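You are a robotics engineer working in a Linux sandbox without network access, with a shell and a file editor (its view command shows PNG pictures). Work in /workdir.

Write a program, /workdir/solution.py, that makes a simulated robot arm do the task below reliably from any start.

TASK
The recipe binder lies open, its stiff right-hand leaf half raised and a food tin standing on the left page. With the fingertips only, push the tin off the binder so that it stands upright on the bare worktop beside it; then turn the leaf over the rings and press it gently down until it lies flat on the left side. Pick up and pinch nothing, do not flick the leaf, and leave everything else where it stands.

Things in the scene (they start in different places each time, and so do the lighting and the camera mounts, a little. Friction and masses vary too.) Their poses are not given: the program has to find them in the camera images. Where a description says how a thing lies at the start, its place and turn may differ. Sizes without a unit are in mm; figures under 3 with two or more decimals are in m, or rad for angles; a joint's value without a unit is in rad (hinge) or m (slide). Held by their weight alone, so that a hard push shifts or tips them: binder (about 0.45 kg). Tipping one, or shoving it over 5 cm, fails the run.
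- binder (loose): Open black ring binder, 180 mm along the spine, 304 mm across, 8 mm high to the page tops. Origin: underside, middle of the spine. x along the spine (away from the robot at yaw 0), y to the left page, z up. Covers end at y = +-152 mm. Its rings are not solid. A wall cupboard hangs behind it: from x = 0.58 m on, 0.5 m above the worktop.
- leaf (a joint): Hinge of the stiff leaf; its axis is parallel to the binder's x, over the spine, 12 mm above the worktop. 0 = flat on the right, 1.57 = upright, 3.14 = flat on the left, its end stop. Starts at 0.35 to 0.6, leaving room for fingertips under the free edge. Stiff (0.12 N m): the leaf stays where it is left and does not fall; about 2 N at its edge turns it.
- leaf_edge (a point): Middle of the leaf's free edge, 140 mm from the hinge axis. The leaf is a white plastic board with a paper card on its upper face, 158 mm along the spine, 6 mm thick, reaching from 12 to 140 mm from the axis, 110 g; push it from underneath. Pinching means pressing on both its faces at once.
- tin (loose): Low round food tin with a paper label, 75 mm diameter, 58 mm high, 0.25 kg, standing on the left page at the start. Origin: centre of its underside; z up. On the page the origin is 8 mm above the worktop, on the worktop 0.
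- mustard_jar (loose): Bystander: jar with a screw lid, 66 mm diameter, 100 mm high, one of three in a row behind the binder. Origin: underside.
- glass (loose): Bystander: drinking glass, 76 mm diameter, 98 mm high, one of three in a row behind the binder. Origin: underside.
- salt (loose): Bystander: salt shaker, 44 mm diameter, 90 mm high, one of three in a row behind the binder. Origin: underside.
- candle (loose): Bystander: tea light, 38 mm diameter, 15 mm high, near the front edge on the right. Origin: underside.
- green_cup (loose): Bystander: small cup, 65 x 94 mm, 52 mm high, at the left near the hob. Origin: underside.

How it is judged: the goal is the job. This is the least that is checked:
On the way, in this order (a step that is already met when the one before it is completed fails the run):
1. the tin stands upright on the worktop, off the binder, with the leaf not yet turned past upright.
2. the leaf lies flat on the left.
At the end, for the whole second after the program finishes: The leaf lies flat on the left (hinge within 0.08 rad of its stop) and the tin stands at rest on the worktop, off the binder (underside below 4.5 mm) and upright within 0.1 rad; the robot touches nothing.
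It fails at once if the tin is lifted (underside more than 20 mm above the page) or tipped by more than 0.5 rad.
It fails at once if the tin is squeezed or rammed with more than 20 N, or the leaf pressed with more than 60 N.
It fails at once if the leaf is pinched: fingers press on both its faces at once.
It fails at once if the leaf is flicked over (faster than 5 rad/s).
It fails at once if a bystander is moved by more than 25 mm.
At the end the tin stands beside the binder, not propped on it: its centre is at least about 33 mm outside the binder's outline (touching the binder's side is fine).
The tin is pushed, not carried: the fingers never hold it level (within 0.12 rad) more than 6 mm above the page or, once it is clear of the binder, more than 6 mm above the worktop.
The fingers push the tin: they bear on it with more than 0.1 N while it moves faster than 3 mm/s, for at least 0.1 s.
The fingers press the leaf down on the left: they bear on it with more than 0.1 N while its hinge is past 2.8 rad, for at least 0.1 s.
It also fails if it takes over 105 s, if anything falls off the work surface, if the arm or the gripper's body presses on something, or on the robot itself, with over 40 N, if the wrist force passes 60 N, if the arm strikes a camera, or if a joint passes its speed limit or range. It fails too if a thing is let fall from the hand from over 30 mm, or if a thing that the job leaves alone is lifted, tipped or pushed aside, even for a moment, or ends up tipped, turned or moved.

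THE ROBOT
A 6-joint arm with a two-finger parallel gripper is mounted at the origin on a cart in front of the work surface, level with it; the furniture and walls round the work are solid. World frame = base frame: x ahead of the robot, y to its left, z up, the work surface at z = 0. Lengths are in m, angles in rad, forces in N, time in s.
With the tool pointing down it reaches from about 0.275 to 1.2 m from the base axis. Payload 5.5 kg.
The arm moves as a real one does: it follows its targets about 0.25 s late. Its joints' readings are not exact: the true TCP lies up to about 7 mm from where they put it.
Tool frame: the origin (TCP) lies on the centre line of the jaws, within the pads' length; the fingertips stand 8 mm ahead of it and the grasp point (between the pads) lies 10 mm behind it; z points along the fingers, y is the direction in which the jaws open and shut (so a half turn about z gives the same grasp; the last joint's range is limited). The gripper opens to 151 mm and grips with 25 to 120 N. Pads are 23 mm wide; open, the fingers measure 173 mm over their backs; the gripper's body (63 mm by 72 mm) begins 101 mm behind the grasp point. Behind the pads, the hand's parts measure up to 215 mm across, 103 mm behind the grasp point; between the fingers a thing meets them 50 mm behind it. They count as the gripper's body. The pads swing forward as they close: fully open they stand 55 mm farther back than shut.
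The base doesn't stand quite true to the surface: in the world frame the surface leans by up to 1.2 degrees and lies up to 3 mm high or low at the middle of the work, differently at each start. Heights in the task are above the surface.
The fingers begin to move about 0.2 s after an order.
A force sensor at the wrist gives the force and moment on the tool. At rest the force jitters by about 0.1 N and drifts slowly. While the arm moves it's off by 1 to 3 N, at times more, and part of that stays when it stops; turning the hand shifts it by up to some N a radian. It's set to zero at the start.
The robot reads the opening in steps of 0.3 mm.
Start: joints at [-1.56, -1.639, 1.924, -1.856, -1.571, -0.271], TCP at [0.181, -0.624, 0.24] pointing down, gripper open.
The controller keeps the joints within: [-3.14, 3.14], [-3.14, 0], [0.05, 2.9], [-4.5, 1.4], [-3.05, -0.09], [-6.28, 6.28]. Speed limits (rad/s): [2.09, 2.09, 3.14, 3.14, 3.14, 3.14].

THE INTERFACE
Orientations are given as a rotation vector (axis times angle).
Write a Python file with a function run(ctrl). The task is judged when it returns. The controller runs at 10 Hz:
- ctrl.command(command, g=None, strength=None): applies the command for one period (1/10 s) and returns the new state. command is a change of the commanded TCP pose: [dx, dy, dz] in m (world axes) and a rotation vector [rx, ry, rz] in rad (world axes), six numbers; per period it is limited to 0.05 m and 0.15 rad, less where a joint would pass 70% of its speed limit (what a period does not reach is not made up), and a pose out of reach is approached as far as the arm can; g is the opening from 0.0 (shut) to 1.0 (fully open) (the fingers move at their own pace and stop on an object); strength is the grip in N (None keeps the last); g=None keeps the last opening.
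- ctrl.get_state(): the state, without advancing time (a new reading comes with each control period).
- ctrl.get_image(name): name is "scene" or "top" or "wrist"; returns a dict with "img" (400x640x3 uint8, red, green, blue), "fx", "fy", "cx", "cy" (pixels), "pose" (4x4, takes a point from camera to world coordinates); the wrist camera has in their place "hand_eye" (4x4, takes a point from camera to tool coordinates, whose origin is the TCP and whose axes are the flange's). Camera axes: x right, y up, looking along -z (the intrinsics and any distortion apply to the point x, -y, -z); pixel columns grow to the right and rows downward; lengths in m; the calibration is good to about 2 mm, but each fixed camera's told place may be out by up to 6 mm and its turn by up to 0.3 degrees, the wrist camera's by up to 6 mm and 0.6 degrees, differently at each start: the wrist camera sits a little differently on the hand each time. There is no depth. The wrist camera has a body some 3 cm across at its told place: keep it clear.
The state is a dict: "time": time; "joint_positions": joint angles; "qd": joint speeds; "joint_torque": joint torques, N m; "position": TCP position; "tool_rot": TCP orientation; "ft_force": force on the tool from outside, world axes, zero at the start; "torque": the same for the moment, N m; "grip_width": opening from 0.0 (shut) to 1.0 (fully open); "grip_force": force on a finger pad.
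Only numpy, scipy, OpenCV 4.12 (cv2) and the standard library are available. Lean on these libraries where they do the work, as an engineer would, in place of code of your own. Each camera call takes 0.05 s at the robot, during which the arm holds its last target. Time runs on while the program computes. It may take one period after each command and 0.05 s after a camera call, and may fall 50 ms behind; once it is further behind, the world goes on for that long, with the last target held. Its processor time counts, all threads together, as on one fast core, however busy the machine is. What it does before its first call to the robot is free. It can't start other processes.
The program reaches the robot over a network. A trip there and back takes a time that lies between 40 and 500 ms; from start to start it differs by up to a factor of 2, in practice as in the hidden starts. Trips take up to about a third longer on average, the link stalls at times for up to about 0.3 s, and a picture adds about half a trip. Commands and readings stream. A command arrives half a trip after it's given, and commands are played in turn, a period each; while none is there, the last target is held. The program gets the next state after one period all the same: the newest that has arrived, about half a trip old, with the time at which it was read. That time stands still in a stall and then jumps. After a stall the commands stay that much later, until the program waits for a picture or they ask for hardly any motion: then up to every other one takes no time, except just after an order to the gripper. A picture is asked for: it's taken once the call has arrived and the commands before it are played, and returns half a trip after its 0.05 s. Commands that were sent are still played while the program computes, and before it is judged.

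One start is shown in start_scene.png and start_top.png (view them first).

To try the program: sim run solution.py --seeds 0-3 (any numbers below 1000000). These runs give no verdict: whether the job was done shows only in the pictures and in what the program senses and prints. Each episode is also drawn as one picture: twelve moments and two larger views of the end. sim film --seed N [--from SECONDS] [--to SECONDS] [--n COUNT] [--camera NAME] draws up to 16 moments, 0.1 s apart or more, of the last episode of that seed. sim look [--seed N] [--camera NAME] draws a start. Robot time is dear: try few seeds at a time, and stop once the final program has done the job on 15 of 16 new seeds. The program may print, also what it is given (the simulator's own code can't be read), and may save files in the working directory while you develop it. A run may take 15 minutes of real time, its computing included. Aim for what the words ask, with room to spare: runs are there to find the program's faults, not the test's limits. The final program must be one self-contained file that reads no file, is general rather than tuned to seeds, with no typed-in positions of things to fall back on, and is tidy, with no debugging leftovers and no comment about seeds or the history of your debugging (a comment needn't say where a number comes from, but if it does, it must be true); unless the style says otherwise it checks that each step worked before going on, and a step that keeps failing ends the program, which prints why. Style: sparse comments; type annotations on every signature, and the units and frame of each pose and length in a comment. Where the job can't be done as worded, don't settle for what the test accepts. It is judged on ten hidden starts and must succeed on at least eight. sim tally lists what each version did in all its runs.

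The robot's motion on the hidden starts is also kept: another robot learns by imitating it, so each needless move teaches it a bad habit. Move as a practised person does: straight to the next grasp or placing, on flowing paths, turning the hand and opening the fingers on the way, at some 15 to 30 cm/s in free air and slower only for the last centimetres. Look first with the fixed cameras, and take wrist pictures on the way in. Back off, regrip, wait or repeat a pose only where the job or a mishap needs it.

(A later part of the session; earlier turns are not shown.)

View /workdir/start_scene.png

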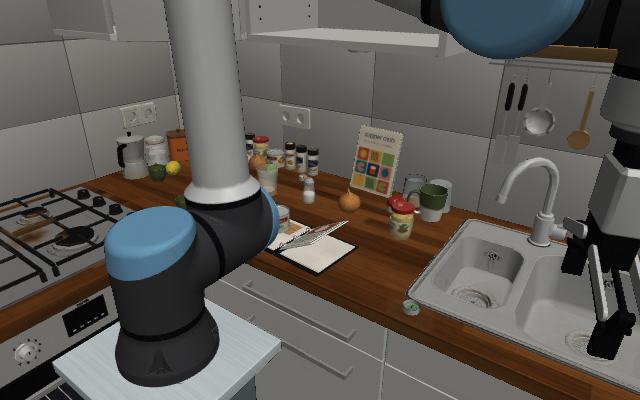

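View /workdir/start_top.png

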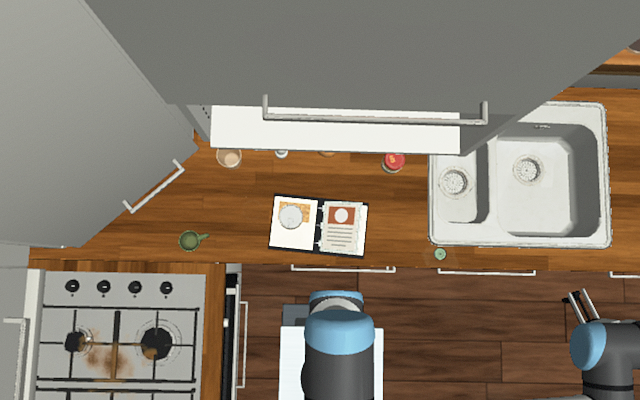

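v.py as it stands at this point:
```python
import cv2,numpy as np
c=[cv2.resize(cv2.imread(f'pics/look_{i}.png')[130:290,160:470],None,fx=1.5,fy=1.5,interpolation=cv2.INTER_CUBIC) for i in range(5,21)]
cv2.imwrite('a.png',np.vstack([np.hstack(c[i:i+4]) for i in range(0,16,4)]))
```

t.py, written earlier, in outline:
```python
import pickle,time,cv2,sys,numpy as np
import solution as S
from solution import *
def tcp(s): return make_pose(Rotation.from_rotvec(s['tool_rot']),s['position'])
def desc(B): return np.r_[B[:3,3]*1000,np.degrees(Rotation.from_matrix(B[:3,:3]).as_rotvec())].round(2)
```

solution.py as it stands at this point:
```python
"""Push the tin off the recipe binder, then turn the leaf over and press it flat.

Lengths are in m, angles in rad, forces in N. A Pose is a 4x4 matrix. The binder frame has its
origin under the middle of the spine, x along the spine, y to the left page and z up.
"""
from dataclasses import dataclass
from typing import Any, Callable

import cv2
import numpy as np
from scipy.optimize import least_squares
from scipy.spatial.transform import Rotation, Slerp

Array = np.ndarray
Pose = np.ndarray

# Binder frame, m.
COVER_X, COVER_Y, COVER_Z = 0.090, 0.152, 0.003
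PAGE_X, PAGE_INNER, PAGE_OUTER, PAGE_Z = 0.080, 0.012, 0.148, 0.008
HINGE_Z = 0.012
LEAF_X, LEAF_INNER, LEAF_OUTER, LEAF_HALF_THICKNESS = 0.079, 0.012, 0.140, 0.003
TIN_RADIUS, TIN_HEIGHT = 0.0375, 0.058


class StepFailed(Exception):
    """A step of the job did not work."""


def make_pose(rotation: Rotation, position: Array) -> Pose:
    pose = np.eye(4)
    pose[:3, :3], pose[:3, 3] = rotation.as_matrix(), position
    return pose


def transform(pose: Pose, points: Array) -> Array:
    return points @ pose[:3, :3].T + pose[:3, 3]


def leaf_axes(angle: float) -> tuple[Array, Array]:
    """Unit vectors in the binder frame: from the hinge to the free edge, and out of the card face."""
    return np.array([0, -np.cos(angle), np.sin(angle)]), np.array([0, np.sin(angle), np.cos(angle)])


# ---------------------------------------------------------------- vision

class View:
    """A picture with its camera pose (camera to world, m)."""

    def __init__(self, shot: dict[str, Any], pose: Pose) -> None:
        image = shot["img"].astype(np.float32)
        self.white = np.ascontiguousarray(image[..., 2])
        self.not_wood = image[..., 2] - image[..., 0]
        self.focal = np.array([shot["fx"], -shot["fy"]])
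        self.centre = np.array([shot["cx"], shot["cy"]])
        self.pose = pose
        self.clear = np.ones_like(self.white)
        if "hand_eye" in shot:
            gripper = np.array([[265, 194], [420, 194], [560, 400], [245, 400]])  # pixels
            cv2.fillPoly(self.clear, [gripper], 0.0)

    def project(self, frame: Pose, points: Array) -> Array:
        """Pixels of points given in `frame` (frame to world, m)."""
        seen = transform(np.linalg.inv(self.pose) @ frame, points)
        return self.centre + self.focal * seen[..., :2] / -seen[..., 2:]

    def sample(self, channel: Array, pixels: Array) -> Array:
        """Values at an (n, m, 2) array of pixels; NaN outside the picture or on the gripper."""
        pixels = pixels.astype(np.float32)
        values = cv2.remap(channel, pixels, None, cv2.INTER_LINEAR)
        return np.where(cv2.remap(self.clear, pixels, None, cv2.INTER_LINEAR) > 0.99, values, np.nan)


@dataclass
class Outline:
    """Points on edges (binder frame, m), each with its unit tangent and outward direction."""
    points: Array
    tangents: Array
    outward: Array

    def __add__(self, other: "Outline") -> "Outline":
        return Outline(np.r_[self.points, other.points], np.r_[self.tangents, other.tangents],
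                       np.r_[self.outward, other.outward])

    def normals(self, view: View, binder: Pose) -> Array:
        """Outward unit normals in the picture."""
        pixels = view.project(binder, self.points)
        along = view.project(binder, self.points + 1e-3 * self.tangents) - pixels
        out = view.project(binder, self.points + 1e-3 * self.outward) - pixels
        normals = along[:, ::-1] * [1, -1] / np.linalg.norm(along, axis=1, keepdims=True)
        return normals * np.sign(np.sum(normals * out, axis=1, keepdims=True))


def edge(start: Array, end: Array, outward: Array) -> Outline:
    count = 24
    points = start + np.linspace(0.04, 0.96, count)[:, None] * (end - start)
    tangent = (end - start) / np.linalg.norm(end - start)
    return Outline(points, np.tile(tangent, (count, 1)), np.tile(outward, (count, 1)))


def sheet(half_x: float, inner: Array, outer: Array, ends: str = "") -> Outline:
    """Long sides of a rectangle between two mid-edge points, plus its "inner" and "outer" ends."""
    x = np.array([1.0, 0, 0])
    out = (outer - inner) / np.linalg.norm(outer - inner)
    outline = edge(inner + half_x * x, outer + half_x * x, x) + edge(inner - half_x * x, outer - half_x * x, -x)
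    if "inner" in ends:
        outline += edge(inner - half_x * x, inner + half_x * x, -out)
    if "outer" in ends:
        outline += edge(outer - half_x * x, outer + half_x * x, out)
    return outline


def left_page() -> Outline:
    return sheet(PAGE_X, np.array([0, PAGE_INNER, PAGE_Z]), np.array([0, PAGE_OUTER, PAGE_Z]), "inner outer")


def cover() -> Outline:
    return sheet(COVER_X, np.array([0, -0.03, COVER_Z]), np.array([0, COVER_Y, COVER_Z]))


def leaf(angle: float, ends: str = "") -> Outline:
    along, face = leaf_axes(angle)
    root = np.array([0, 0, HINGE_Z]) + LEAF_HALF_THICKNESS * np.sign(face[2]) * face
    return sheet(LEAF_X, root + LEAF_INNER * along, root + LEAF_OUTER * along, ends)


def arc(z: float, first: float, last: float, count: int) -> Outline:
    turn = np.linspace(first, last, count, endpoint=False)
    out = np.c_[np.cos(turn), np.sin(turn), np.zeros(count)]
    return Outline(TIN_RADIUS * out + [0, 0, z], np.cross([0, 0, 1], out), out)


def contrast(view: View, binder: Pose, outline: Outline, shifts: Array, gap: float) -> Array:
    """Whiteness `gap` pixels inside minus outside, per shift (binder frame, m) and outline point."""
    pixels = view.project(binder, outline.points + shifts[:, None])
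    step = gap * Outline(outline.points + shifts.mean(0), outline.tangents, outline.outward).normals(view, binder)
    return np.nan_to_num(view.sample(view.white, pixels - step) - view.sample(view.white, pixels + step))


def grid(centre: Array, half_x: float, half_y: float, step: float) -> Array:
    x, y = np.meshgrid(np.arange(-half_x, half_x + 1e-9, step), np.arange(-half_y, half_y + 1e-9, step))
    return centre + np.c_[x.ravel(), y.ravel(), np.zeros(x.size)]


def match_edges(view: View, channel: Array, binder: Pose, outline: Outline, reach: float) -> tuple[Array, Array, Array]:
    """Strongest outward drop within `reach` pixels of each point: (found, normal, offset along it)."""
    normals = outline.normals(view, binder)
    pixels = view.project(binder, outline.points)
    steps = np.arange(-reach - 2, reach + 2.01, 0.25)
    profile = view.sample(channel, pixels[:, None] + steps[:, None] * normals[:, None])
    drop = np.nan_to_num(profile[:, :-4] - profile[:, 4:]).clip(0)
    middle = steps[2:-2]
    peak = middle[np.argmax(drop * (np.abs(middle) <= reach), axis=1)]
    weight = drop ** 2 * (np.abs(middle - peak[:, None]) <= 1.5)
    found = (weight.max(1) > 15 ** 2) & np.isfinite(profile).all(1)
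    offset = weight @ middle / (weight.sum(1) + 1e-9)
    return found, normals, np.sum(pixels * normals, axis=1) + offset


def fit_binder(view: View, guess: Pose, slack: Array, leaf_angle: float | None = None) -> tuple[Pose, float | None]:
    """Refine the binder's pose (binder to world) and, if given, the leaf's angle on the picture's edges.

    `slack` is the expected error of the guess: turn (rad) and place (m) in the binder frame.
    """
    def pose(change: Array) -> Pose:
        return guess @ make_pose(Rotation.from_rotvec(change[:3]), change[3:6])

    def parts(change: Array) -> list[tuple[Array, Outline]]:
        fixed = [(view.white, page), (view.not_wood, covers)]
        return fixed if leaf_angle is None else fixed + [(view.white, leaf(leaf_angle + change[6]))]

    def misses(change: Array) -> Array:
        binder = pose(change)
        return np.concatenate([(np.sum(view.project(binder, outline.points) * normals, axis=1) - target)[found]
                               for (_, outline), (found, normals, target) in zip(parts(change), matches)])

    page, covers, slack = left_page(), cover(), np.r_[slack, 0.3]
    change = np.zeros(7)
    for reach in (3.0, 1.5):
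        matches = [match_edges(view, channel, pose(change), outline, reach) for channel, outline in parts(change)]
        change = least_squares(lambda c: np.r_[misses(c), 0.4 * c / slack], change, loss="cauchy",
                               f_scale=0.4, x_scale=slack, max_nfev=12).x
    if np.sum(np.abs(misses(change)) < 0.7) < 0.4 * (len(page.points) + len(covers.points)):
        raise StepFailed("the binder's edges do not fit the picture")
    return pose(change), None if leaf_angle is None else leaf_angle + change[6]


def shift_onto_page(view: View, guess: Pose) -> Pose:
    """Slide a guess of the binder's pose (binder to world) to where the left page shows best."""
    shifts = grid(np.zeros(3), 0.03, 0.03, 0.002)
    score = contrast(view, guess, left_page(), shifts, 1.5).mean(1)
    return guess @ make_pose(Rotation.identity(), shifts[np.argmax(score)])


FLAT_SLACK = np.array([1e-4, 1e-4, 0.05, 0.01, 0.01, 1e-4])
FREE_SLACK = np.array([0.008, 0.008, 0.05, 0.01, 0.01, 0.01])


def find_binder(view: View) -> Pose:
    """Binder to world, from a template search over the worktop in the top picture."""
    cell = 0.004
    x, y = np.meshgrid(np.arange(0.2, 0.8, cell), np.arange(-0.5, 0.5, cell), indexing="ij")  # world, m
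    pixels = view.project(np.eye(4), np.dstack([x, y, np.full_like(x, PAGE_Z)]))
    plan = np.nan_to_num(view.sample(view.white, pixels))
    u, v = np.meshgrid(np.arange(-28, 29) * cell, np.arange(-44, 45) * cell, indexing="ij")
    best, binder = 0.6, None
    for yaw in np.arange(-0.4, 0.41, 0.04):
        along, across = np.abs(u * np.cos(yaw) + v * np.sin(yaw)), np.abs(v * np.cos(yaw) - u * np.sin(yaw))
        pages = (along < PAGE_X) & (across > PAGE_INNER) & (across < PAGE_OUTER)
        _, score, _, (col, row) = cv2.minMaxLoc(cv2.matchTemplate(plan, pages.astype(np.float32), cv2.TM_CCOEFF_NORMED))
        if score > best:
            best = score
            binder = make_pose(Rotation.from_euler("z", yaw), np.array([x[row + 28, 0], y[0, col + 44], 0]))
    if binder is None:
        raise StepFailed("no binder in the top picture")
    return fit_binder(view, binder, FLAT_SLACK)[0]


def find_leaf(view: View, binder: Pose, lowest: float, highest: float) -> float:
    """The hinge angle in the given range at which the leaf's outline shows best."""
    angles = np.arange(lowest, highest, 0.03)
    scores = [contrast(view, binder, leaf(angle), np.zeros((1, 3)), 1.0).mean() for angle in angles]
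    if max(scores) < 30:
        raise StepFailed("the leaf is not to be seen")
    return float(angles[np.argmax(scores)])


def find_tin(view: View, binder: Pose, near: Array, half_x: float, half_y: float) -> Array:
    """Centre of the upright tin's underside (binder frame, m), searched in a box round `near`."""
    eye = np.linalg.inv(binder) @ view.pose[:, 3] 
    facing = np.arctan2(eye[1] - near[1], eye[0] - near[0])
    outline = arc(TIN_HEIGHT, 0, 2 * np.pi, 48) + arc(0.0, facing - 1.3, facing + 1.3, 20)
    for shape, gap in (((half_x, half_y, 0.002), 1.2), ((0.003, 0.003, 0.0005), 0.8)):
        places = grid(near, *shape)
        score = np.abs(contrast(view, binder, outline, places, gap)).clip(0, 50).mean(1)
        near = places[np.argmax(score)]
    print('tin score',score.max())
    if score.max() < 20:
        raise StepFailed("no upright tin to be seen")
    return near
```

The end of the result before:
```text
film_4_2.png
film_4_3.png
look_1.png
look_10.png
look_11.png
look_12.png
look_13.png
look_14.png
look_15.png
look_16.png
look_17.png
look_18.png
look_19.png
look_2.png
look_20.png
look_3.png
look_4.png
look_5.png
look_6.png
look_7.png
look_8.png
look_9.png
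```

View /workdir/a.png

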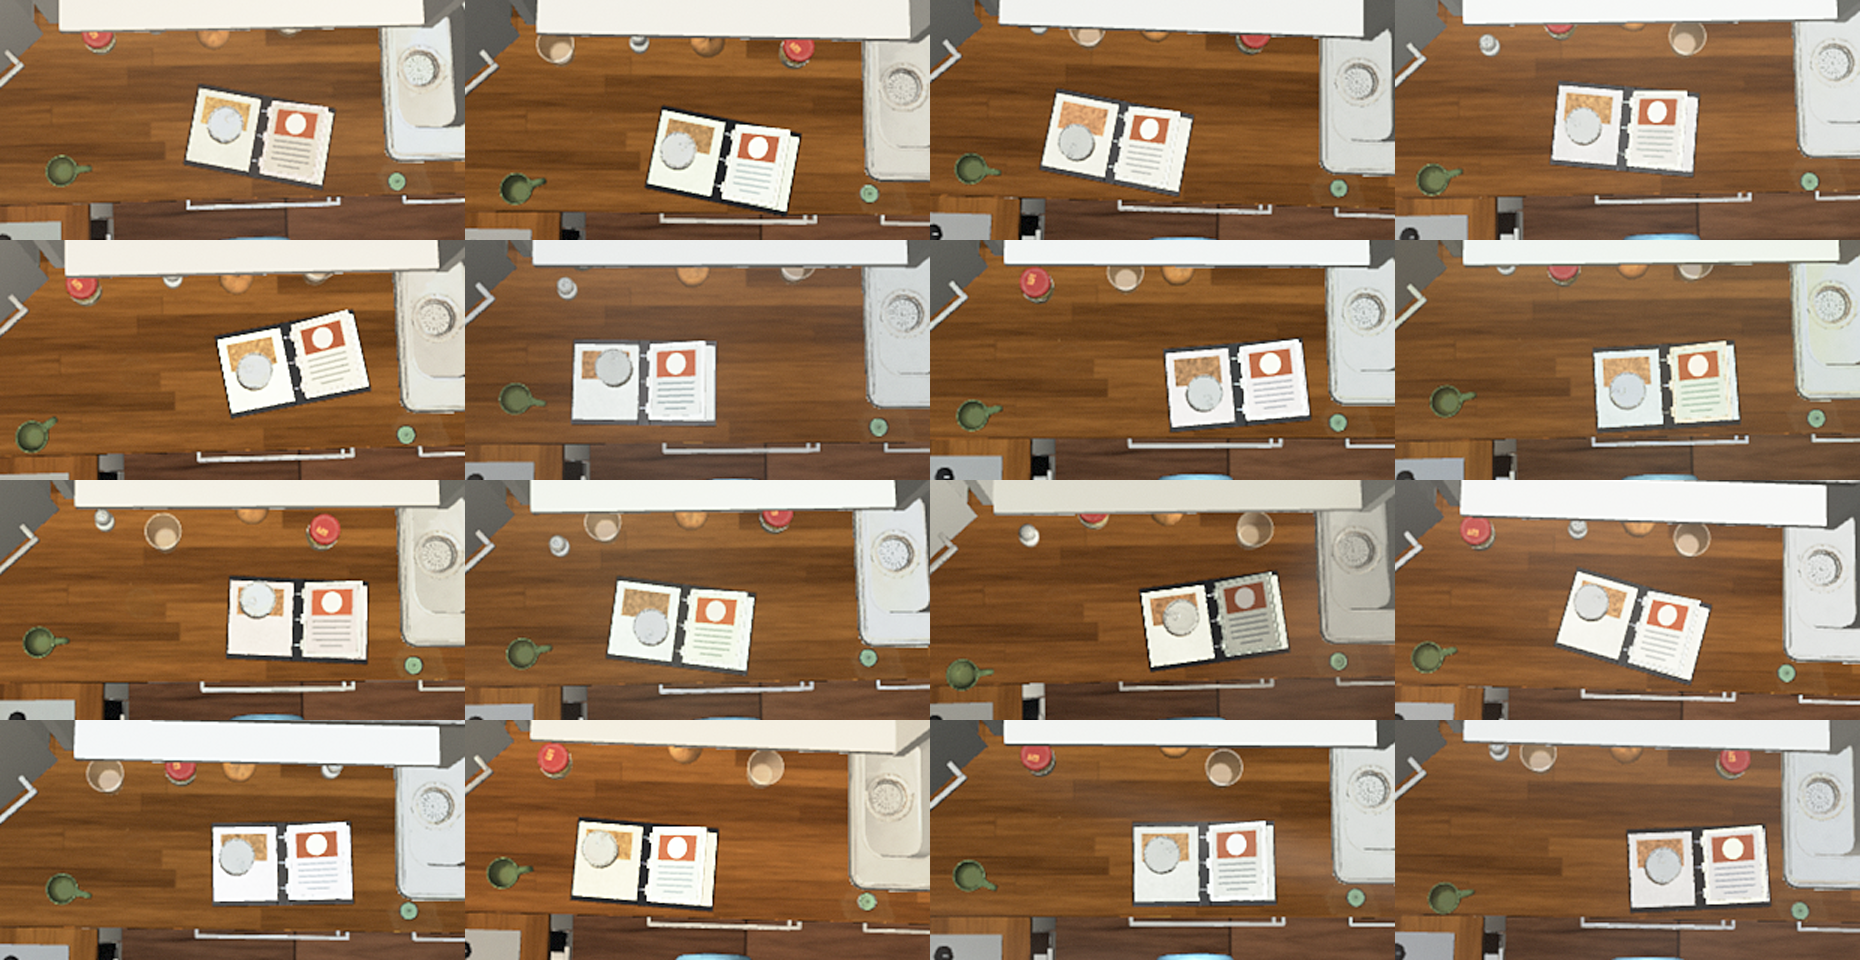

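```bash
cd /workdir; cat > v.py <<'E'
import cv2,numpy as np
c=[]
for i in range(5,21):
    m=cv2.imread(f'pics/look_{i}.png')[130:290,160:470]
    f=cv2.GaussianBlur(m.astype('f4'),(0,0),.8)+1
    ch=f[...,:2]/f[...,2:]
    ref=np.median(ch[30:130,20:200].reshape(-1,2),0)
    d=np.linalg.norm(ch-ref,axis=2)
    o=m.copy();o[d>.10]=(255,255,0);o[d>.14]=(255,0,255);o[d>.2]=(255,0,0)
    c.append(cv2.resize(o,None,fx=1.5,fy=1.5,interpolation=cv2.INTER_NEAREST))
cv2.imwrite('a.png',np.vstack([np.hstack(c[i:i+4]) for i in range(0,16,4)]))
E
python3 v.py
```

View /workdir/a.png

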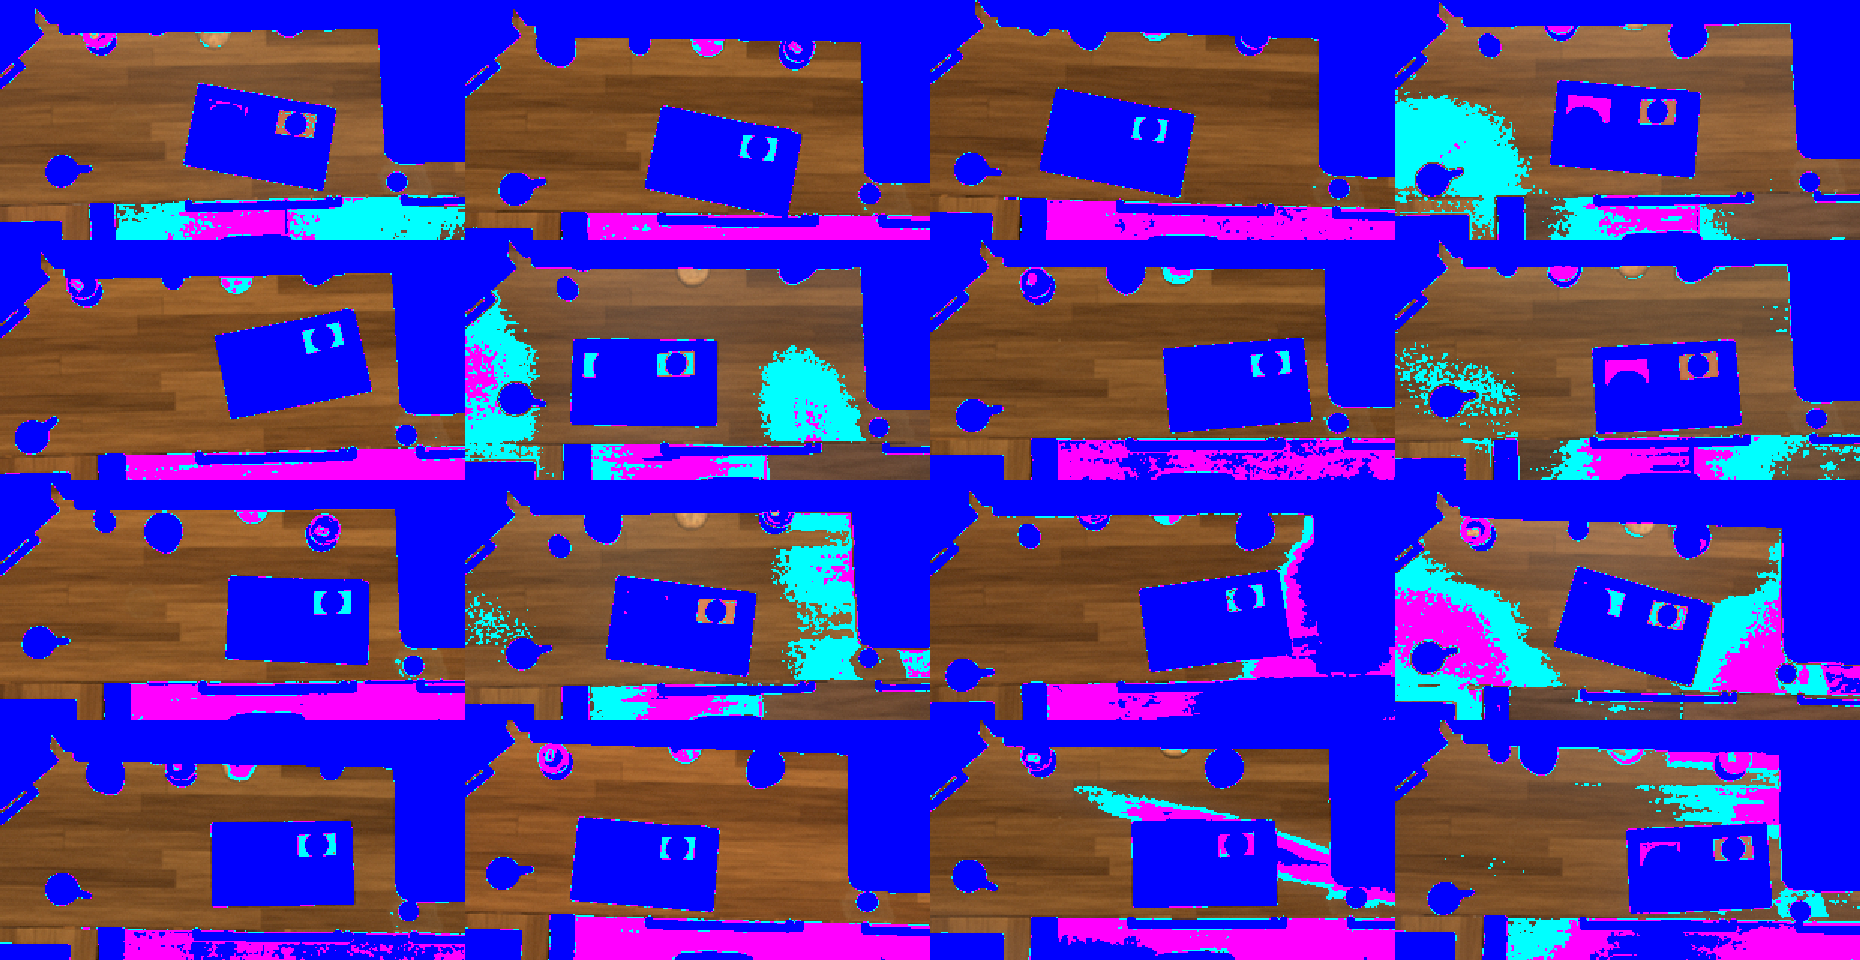

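```bash
cd /workdir; cat > v.py <<'E'
import cv2,numpy as np
c=[]
for i in range(5,21):
    m=cv2.imread(f'pics/look_{i}.png')[130:290,160:470]
    f=cv2.GaussianBlur(m.astype('f4'),(0,0),.8)+1
    ch=f[...,:2]/f[...,2:]
    d=np.linalg.norm(cv2.morphologyEx(ch,cv2.MORPH_GRADIENT,np.ones((3,3))),axis=2)
    o=m.copy();o[d>.07]=(255,255,0);o[d>.11]=(255,0,255);o[d>.15]=(255,0,0)
    c.append(cv2.resize(o,None,fx=1.5,fy=1.5,interpolation=cv2.INTER_NEAREST))
cv2.imwrite('a.png',np.vstack([np.hstack(c[i:i+4]) for i in range(0,16,4)]))
E
python3 v.py
cat > dims.py <<'E'
from t import *
data=[]
for i in (2,3):
    p=pickle.load(open(f'd/q_{i}.pkl','rb'))
    B0=find_binder(View(p[0]['top'],p[0]['top']['pose']))
    for k in (1,2):
        w=p[k]['wrist'];v=View(w,tcp(p[k]['s'])@w['hand_eye']);B,_=fit_binder(v,shift_onto_page(v,B0),FREE_SLACK)
        if i==3: B,a=fit_binder(v,B,FREE_SLACK,.44);data.append((v,B,a))
def parts(v,d,a):
    S.PAGE_X,S.PAGE_INNER,S.PAGE_OUTER,S.COVER_Z=d
    return [(v.white,left_page()),(v.not_wood,sheet(COVER_X,np.array([0,-.152,S.COVER_Z]),np.array([0,.152,S.COVER_Z]),'inner')),(v.white,leaf(a,'inner outer'))]
x=np.r_[.08,.012,.148,.003,.44,np.zeros(12)]
P=lambda j,x:data[j][1]@make_pose(Rotation.from_rotvec(x[5+6*j:8+6*j]),x[8+6*j:11+6*j])
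for it in range(3):
    M=[[match_edges(v,ch,P(j,x),ol,2.5) for ch,ol in parts(v,x[:4],x[4])] for j,(v,_,_) in enumerate(data)]
    f=lambda x:np.concatenate([(np.sum(v.project(P(j,x),ol.points)*n,1)-t)[fo] for j,(v,_,_) in enumerate(data) for (ch,ol),(fo,n,t) in zip(parts(v,x[:4],x[4]),M[j])])
    x=least_squares(f,x,loss='cauchy',f_scale=.3,x_scale=.01).x
    print(x[:5],desc(P(0,x)),desc(P(1,x)),np.median(abs(f(x))))
E
python3 -W ignore dims.py
```

View /workdir/a.png

```text
[0.0791 0.012  0.1505 0.004  0.4125] [483.71  47.51  -1.9    0.4   -0.55  -2.13] [483.44  47.76  -3.6    0.63  -0.15  -2.15] 0.10870294670939984
[0.0791 0.012  0.1506 0.004  0.412 ] [483.7   47.44  -1.83   0.38  -0.57  -2.13] [483.45  47.72  -3.57   0.59  -0.14  -2.16] 0.10313107262248877
[0.0791 0.012  0.1506 0.004  0.412 ] [483.71  47.45  -1.83   0.37  -0.57  -2.13] [483.45  47.72  -3.57   0.6   -0.14  -2.15] 0.1054384571987157
```

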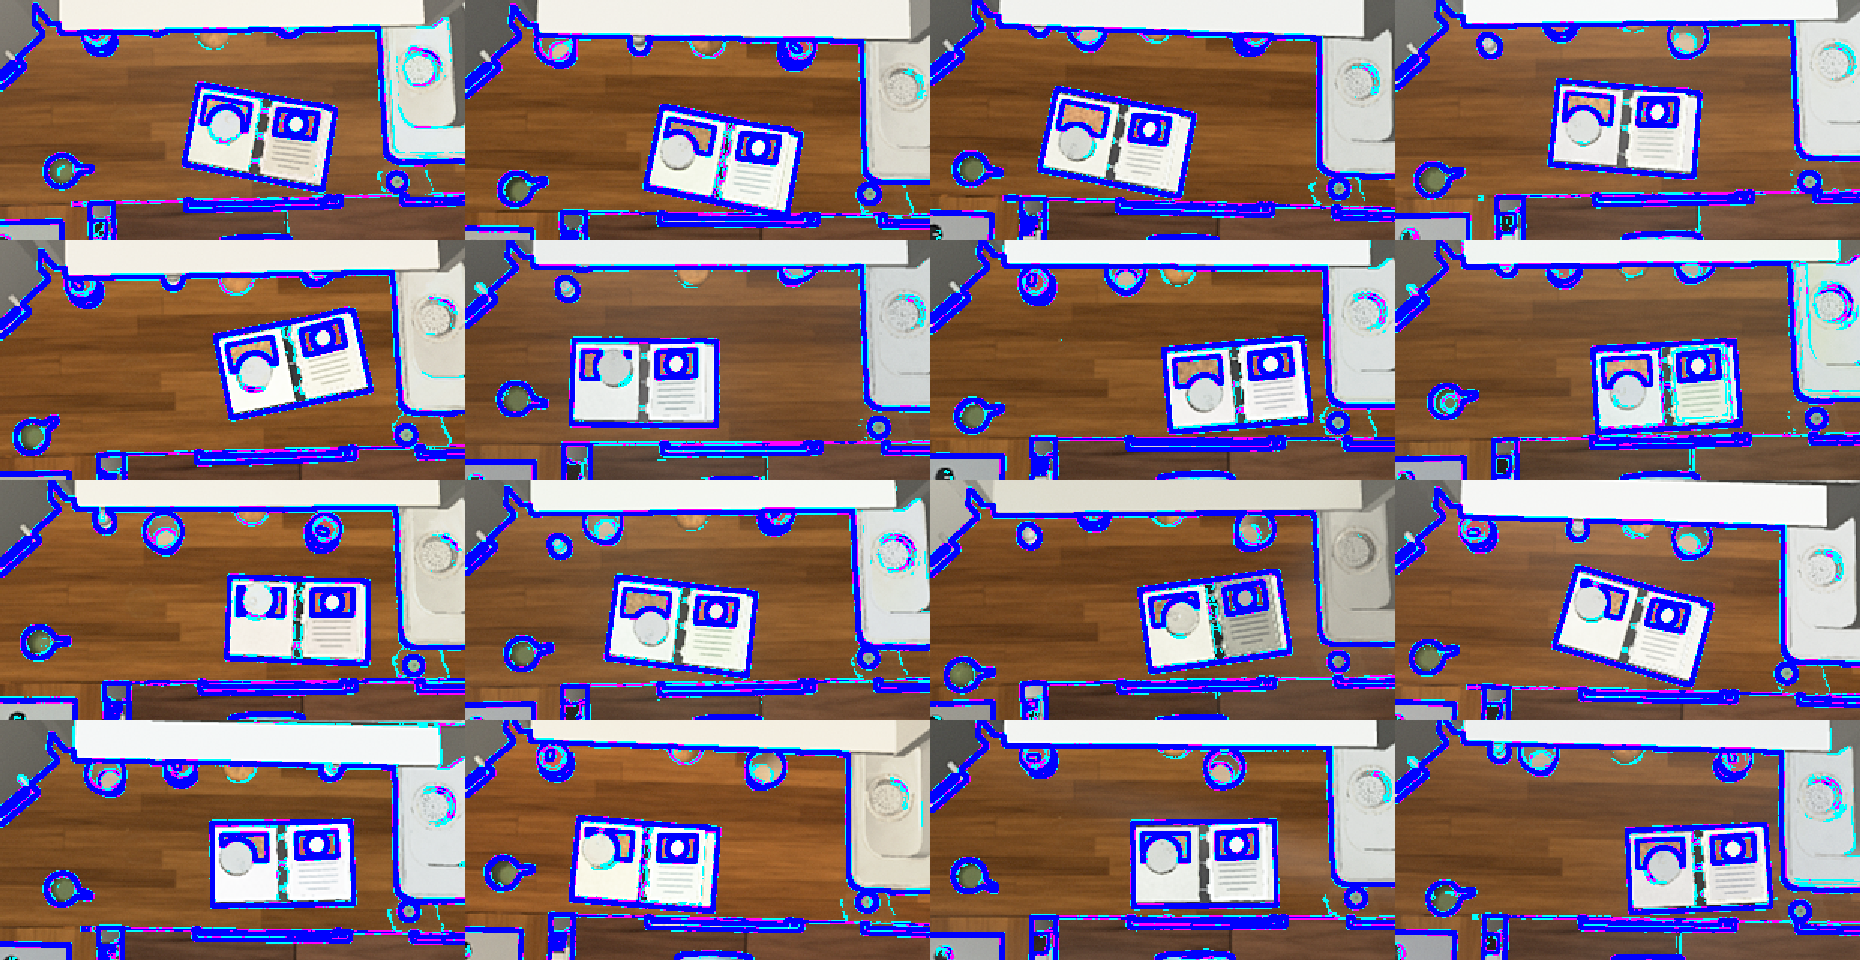

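```bash
cd /workdir; python3 - <<'E'
s=open('solution.py').read()
s=s.replace("0.090, 0.152, 0.003","0.090, 0.152, 0.004").replace("0.080, 0.012, 0.148, 0.008","0.079, 0.012, 0.150, 0.008")
s=s.replace("from scipy.spatial.transform import Rotation, Slerp","from scipy.spatial import cKDTree\nfrom scipy.spatial.transform import Rotation").replace("Any, Callable","Any")
s=s.replace("""        self.white = np.asc""","""        self.image = image\n        self.white = np.asc""")
s=s.replace("""[(view.white, leaf(leaf_angle + change[6]))]""","""[(view.white, leaf(leaf_angle + change[6], "inner"))]""")
s+='''

def find_obstacles(view: View, binder: Pose) -> Array:
    """Points (binder frame xy, m) on the outlines of the things round the binder."""
    x, y = np.meshgrid(np.arange(-0.3, 0.3, 0.003), np.arange(-0.05, 0.4, 0.003))
    points = np.dstack([x, y, np.full_like(x, 0.025)])
    smooth = cv2.GaussianBlur(view.image, (0, 0), 0.8) + 1
    # Wood grain and glare change the hue only gradually.
    hue_step = cv2.morphologyEx(smooth[..., 1:] / smooth[..., :1], cv2.MORPH_GRADIENT, np.ones((3, 3)))
    sharp = view.sample(np.linalg.norm(hue_step, axis=2), view.project(binder, points)) > 0.13
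    return points[sharp & (beyond_binder(points) > 0.018)][:, :2]


def print_showing(view: View, binder: Pose) -> float:
    """Share of the left page's outer half on which its coloured print shows."""
    points = grid(np.array([0, 0.105, PAGE_Z]), 0.065, 0.025, 0.003)
    return float(np.mean(view.sample(view.not_wood, view.project(binder, points[None])) < -50))


def beyond_binder(points: Array) -> Array:
    """Distance (m) of points in the binder frame outside the covers' outline."""
    return np.linalg.norm((np.abs(points[..., :2]) - [COVER_X, COVER_Y]).clip(0), axis=-1)


# ---------------------------------------------------------------- motion

PERIOD = 0.1  # s
TIP_AHEAD = 0.007  # m, from the TCP to the fingertips along the tool's z
PAD_HALF_WIDTH, FINGER_THICKNESS, FULL_OPENING = 0.0115, 0.011, 0.151  # m
TURN_RATE = 1.1  # rad/s
FREE_SPEED, NEAR_SPEED, CONTACT_SPEED = 0.25, 0.12, 0.07  # m/s
FORCE_LIMIT = 15.0


@dataclass
class Waypoint:
    """A hand pose and the speed (m/s) on the way to it."""
    tip: Array  # middle of the fingertips, world frame, m
    heading: float  # about the world's z; at 0 the fingers lean to +y, with the camera above them
    tilt: float  # of the fingers from straight down
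    speed: float

    def vector(self) -> Array:
        return np.r_[self.tip, self.heading, self.tilt]


def hand_rotation(heading: float, tilt: float) -> Rotation:
    """Tool to world."""
    return Rotation.from_euler("ZXZ", [heading, tilt - np.pi, -np.pi / 2])


class Arm:
    """Streams smooth fingertip paths and watches the wrist force."""

    def __init__(self, ctrl: Any) -> None:
        self.ctrl = ctrl
        self.state = ctrl.get_state()
        tool = self.tool_pose()
        heading = np.arctan2(-tool[0, 0], tool[1, 0])
        self.target = np.r_[self.tip(), heading, np.arccos(np.clip(-tool[2, 2], -1, 1))]  # as Waypoint.vector
        self.opening: float | None = None

    def tool_pose(self) -> Pose:
        """Tool to world, as last read."""
        return make_pose(Rotation.from_rotvec(self.state["tool_rot"]), self.state["position"])

    def tip(self) -> Array:
        """Fingertips in the world frame (m), as last read."""
        return transform(self.tool_pose(), np.array([0, 0, TIP_AHEAD]))

    def step(self, target: Array) -> None:
        old, new = hand_rotation(*self.target[3:]), hand_rotation(*target[3:])
        ahead = [0, 0, TIP_AHEAD]
        shift = target[:3] - new.apply(ahead) - self.target[:3] + old.apply(ahead)
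        self.state = self.ctrl.command(np.r_[shift, (new * old.inv()).as_rotvec()], self.opening)
        self.target = target

    def hold(self, periods: int) -> None:
        for _ in range(periods):
            self.step(self.target)

    def follow(self, waypoints: list[Waypoint], opening: float | None = None) -> None:
        """Move through the waypoints, rounding the corners; the fingers go to `opening` (m) meanwhile."""
        if opening is not None:
            self.opening = opening / FULL_OPENING
        for target in smooth_path(self.target, waypoints):
            self.step(target)
            if np.linalg.norm(self.state["ft_force"]) > FORCE_LIMIT:
                raise Blocked(f"the hand met {np.linalg.norm(self.state['ft_force']):.0f} N on its way")

    def look(self, camera: str) -> View:
        shot = self.ctrl.get_image(camera)
        self.state = self.ctrl.get_state()
        return View(shot, shot["pose"] if "pose" in shot else self.tool_pose() @ shot["hand_eye"])


def smooth_path(start: Array, waypoints: list[Waypoint]) -> Array:
    """One Waypoint.vector per period: the timed polyline, low-pass filtered."""
    corners = np.array([start] + [point.vector() for point in waypoints])
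    legs = np.diff(corners, axis=0)
    durations = np.maximum(np.linalg.norm(legs[:, :3], axis=1) / [point.speed for point in waypoints],
                           np.linalg.norm(legs[:, 3:], axis=1) / TURN_RATE)
    times = np.r_[0, np.cumsum(durations)]
    kernel = np.array([1, 2, 3, 2, 1]) / 9
    ticks = PERIOD * np.arange(2 - len(kernel), np.ceil(times[-1] / PERIOD) + len(kernel))
    return np.column_stack([np.convolve(np.interp(ticks, times, column), kernel, "valid") for column in corners.T])


# ---------------------------------------------------------------- the job

PUSH_TILT, LEAF_TILT = np.radians(30), np.radians(50)
PUSH_OPENING, LEAF_OPENING = 0.036, 0.002  # m; parted fingertips keep the round tin centred
TIN_GAP = 0.017  # m, wanted between the tin and the binder
TURN_RADIUS = 0.113  # m, from the hinge to the fingertips
PRESS_FORCE = 3.0
ATTEMPTS = 3


def yaw_of(pose: Pose) -> float:
    return float(np.arctan2(pose[1, 0], pose[0, 0]))


class Job:
    def __init__(self, ctrl: Any) -> None:
        self.arm = Arm(ctrl)
        top = self.arm.look("top")
        # Binder to world twice: as the top camera has it, and as the hand does (set by the wrist camera).
        self.binder_from_top = self.binder = find_binder(top)
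        self.obstacles = transform(self.binder_from_top, np.pad(find_obstacles(top, self.binder), ((0, 0), (0, 1))))
        # A positive heading would lean the wrist back towards the cupboard and the tap.
        self.heading = min(yaw_of(self.binder), 0.0)
        self.leaf_angle = 0.0
        self.print_share = 0.0

    def at(self, tip: Array, tilt: float, speed: float, heading: float | None = None) -> Waypoint:
        """A waypoint from a fingertip place in the binder frame (m)."""
        return Waypoint(transform(self.binder, np.asarray(tip)), self.heading if heading is None else heading, tilt, speed)

    def survey(self) -> View:
        """Come in over the leaf and measure the binder and the leaf with the wrist camera."""
        offset = Rotation.from_euler("z", self.heading - yaw_of(self.binder)).apply([-0.01, -0.14, 0.16])
        self.arm.follow([self.at(offset, PUSH_TILT, FREE_SPEED)], PUSH_OPENING)
        self.arm.hold(3)
        view = self.arm.look("wrist")
        binder, _ = fit_binder(view, shift_onto_page(view, self.binder), FREE_SLACK)
        self.binder, self.leaf_angle = fit_binder(view, binder, FREE_SLACK, find_leaf(view, binder, 0.2, 1.3))
        return view

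    def plan_push(self, tin: Array) -> tuple[float, Array, float]:
        """World heading, direction (binder frame) and length (m) of the push with the most room."""
        nearby = cKDTree(transform(np.linalg.inv(self.binder_from_top), self.obstacles)[:, :2])
        corners = np.array([[-COVER_X, -COVER_Y, 0], [-COVER_X, COVER_Y, 0]])
        front = transform(self.binder, corners)[:, 0].min()  # the worktop reaches at least this near
        lengths = np.arange(0, 0.3, 0.002)
        options = []
        for heading in np.arange(-1.0, 0.16, 0.025):
            turn = heading - yaw_of(self.binder)
            direction = np.array([-np.sin(turn), np.cos(turn), 0])
            track = tin + lengths[:, None] * direction
            end = np.argmax(beyond_binder(track) >= TIN_RADIUS + TIN_GAP)
            room = min(nearby.query(track[:end + 1, :2])[0].min() - TIN_RADIUS,
                       transform(self.binder, track[end])[0] - front)
            options.append((min(room, 0.025) - 0.01 * abs(heading - self.heading), room, heading, direction, lengths[end]))
        _, room, heading, direction, length = max(options, key=lambda option: option[0])
        print('room',room,'heading',heading,'len',length)
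        if room < 0:
            raise StepFailed("there is no room for the tin beside the binder")
        return heading, direction, length

    def leaf_entry(self, depth: float) -> Array:
        """Fingertip place (binder frame, m) just below the leaf's free edge and `depth` in under it."""
        along, face = leaf_axes(self.leaf_angle)
        free_edge = np.array([0, 0, HINGE_Z]) + LEAF_OUTER * along - LEAF_HALF_THICKNESS * face
        back, up = leaf_axes(max(self.leaf_angle, np.pi / 2 - LEAF_TILT))
        return free_edge - depth * back - (PAD_HALF_WIDTH + 0.010) * up

    def round_leaf_edge(self) -> list[Waypoint]:
        """Over the leaf and down beside its free edge."""
        entry = self.leaf_entry(-0.016)
        height = HINGE_Z + LEAF_OUTER * np.sin(self.leaf_angle) + 0.035
        return [self.at([0, entry[1] + 0.04, height], LEAF_TILT, FREE_SPEED),
                self.at([0, entry[1] - 0.008, height - 0.012], LEAF_TILT, 0.18),
                self.at(entry, LEAF_TILT, NEAR_SPEED)]

    def push_tin(self, tin: Array) -> Array:
        """Push the tin off and go on to the leaf's edge; returns where it should stand (binder frame, m)."""
        heading, direction, length = self.plan_push(tin)
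        behind = np.sqrt(TIN_RADIUS ** 2 - (PUSH_OPENING / 2) ** 2) + PAD_HALF_WIDTH * np.cos(PUSH_TILT)
        touch = np.r_[tin[:2], PAGE_Z + 0.011 + PAD_HALF_WIDTH * np.sin(PUSH_TILT)] - behind * direction

        def point(ahead: float, up: float, speed: float) -> Waypoint:
            return self.at(touch + ahead * direction + [0, 0, up], PUSH_TILT, speed, heading)

        self.arm.follow([point(-0.024, 0.04, 0.2), point(-0.012, 0, NEAR_SPEED), point(0.005, 0, 0.05),
                         point(length, 0, CONTACT_SPEED), point(length + 0.002, 0, 0.01)])
        self.arm.follow([point(length - 0.04, 0.02, 0.15)] + self.round_leaf_edge(), LEAF_OPENING)
        return np.r_[tin[:2], 0] + length * direction

    def look_from_top(self) -> View:
        """Take a top picture and carry any shift of the binder over to the hand's frame."""
        view = self.arm.look("top")
        seen, _ = fit_binder(view, shift_onto_page(view, self.binder_from_top), FLAT_SLACK)
        shift = np.linalg.inv(self.binder_from_top) @ seen
        print('shift',shift[:3,3].round(4),yaw_of(shift))
        self.binder, self.binder_from_top = self.binder @ shift, seen
        return view

    def clear_page(self) -> None:
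        tin, box = np.array([0, 0.085, PAGE_Z]), (0.07, 0.06)
        for _ in range(ATTEMPTS):
            view = self.survey()
            tin = find_tin(view, self.binder, tin, *box)
            print('tin',tin,'leaf',self.leaf_angle)
            goal = self.push_tin(tin)
            view = self.look_from_top()
            tin, box = find_tin(view, self.binder_from_top, goal * [1, 0.8, 1], 0.07, 0.1), (0.03, 0.03)
            print('goal',goal,'tin',tin,beyond_binder(tin))
            if beyond_binder(tin) > TIN_RADIUS:
                self.print_share = print_showing(view, self.binder_from_top)
                return
        raise StepFailed("the tin is still on the binder")

    def on_leaf(self, angle: float) -> Array:
        """Fingertip place (binder frame, m) that touches the leaf's underside at a hinge angle."""
        along, face = leaf_axes(angle)
        in_tool = hand_rotation(self.heading, LEAF_TILT).inv().apply(self.binder[:3, :3] @ face)
        reach = np.abs(in_tool[:2]) @ [PAD_HALF_WIDTH, FINGER_THICKNESS + LEAF_OPENING / 2]
        return np.array([0, 0, HINGE_Z]) + TURN_RADIUS * along - (LEAF_HALF_THICKNESS + reach) * face

    def press(self, unloaded: float) -> bool:
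        """Lower the fingertips until the leaf meets its stop; `unloaded` is the upward force in free air."""
        flat = transform(self.binder, self.on_leaf(np.pi))[2]
        while self.arm.target[2] > flat - 0.012:
            self.arm.step(self.arm.target - [0, 0, 0.0005, 0, 0])
            if self.arm.state["ft_force"][2] - unloaded > PRESS_FORCE:
                print('contact at', self.arm.tip()[2]-flat, self.arm.target[2]-flat)
                self.arm.hold(8)
                return abs(self.arm.tip()[2] - flat) < 0.012
        return False

    def turn_leaf(self) -> None:
        for attempt in range(ATTEMPTS):
            if attempt:
                self.arm.follow([self.at([0, 0.02, 0.19], PUSH_TILT, FREE_SPEED)])
                self.survey()
                self.arm.follow(self.round_leaf_edge()[1:], LEAF_OPENING)
            unloaded = self.arm.state["ft_force"][2]
            angles = np.linspace(self.leaf_angle, np.pi - 0.07, 30)
            speeds = np.interp(angles, [angles[0], angles[0] + 0.4, 2.6, np.pi], [CONTACT_SPEED, 0.14, 0.14, 0.04])
            self.arm.follow([self.at(self.leaf_entry(0.024), LEAF_TILT, CONTACT_SPEED)]
                            + [self.at(self.on_leaf(angle), LEAF_TILT, speed) for angle, speed in zip(angles, speeds)])
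            stopped = self.press(unloaded)
            flat = self.on_leaf(np.pi)
            self.arm.follow([self.at(flat + [0, -0.005, 0.02], LEAF_TILT, NEAR_SPEED),
                             self.at(flat + [0, -0.06, 0.08], LEAF_TILT, 0.2)])
            share = print_showing(self.arm.look("top"), self.binder_from_top)
            print('share',self.print_share,share,stopped)
            if stopped and share < 0.3 * self.print_share:
                return
            break
        raise StepFailed("the leaf does not lie flat on the left")


def run(ctrl: Any) -> None:
    try:
        job = Job(ctrl)
        job.clear_page()
        job.turn_leaf()
    except StepFailed as reason:
        print(f"Stopped: {reason}.")
    else:
        print("Done: the tin stands beside the binder and the leaf lies flat on the left.")
'''
s=s.replace('''def make_pose''','''class Blocked(StepFailed):
    """The hand met more force than the job needs."""


def make_pose''',1)
open('solution.py','w').write(s)
E
cat > mk.sh <<'E'
# dev build: solution + a logging wrapper
cat solution.py > dev.py
cat >> dev.py <<'P'

import pickle, time
_run=run
class _Log:
    def __init__(s,c): s.c=c; s.log=[]
    def command(s,*a,**k):
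        r=s.c.command(*a,**k); s.log.append(('cmd',a,r)); return r
    def get_state(s):
        r=s.c.get_state(); s.log.append(('st',None,r)); return r
    def get_image(s,n):
        r=s.c.get_image(n); s.log.append(('img',n,r)); return r
def run(ctrl):
    L=_Log(ctrl)
    try: _run(L)
    finally:
        L.log.append(('mark',None,None))
        for n in ('wrist','scene'): L.get_image(n)
        L.get_state()
        f='/workdir/d/r_%d.pkl'%abs(int(1e7*L.log[1][2]['pose'][1,3])); pickle.dump(L.log,open(f,'wb')); print(f)
P
E
sh mk.sh; python3 -c "
from solution import *
print(hand_rotation(0,.5).as_matrix().round(2),hand_rotation(-2.86,0).as_matrix().round(2))
print(smooth_path(np.zeros(5),[Waypoint(np.array([.1,0,0]),0,0,.25)])[:,0])"
```

```text
[[ 0.    1.    0.  ]
 [ 0.88 -0.    0.48]
 [ 0.48 -0.   -0.88]] [[ 0.28 -0.96  0.  ]
 [-0.96 -0.28 -0.  ]
 [ 0.   -0.   -1.  ]]
[0.00277778 0.01111111 0.02777778 0.05       0.07222222 0.08888889
 0.09722222 0.1       ]
```

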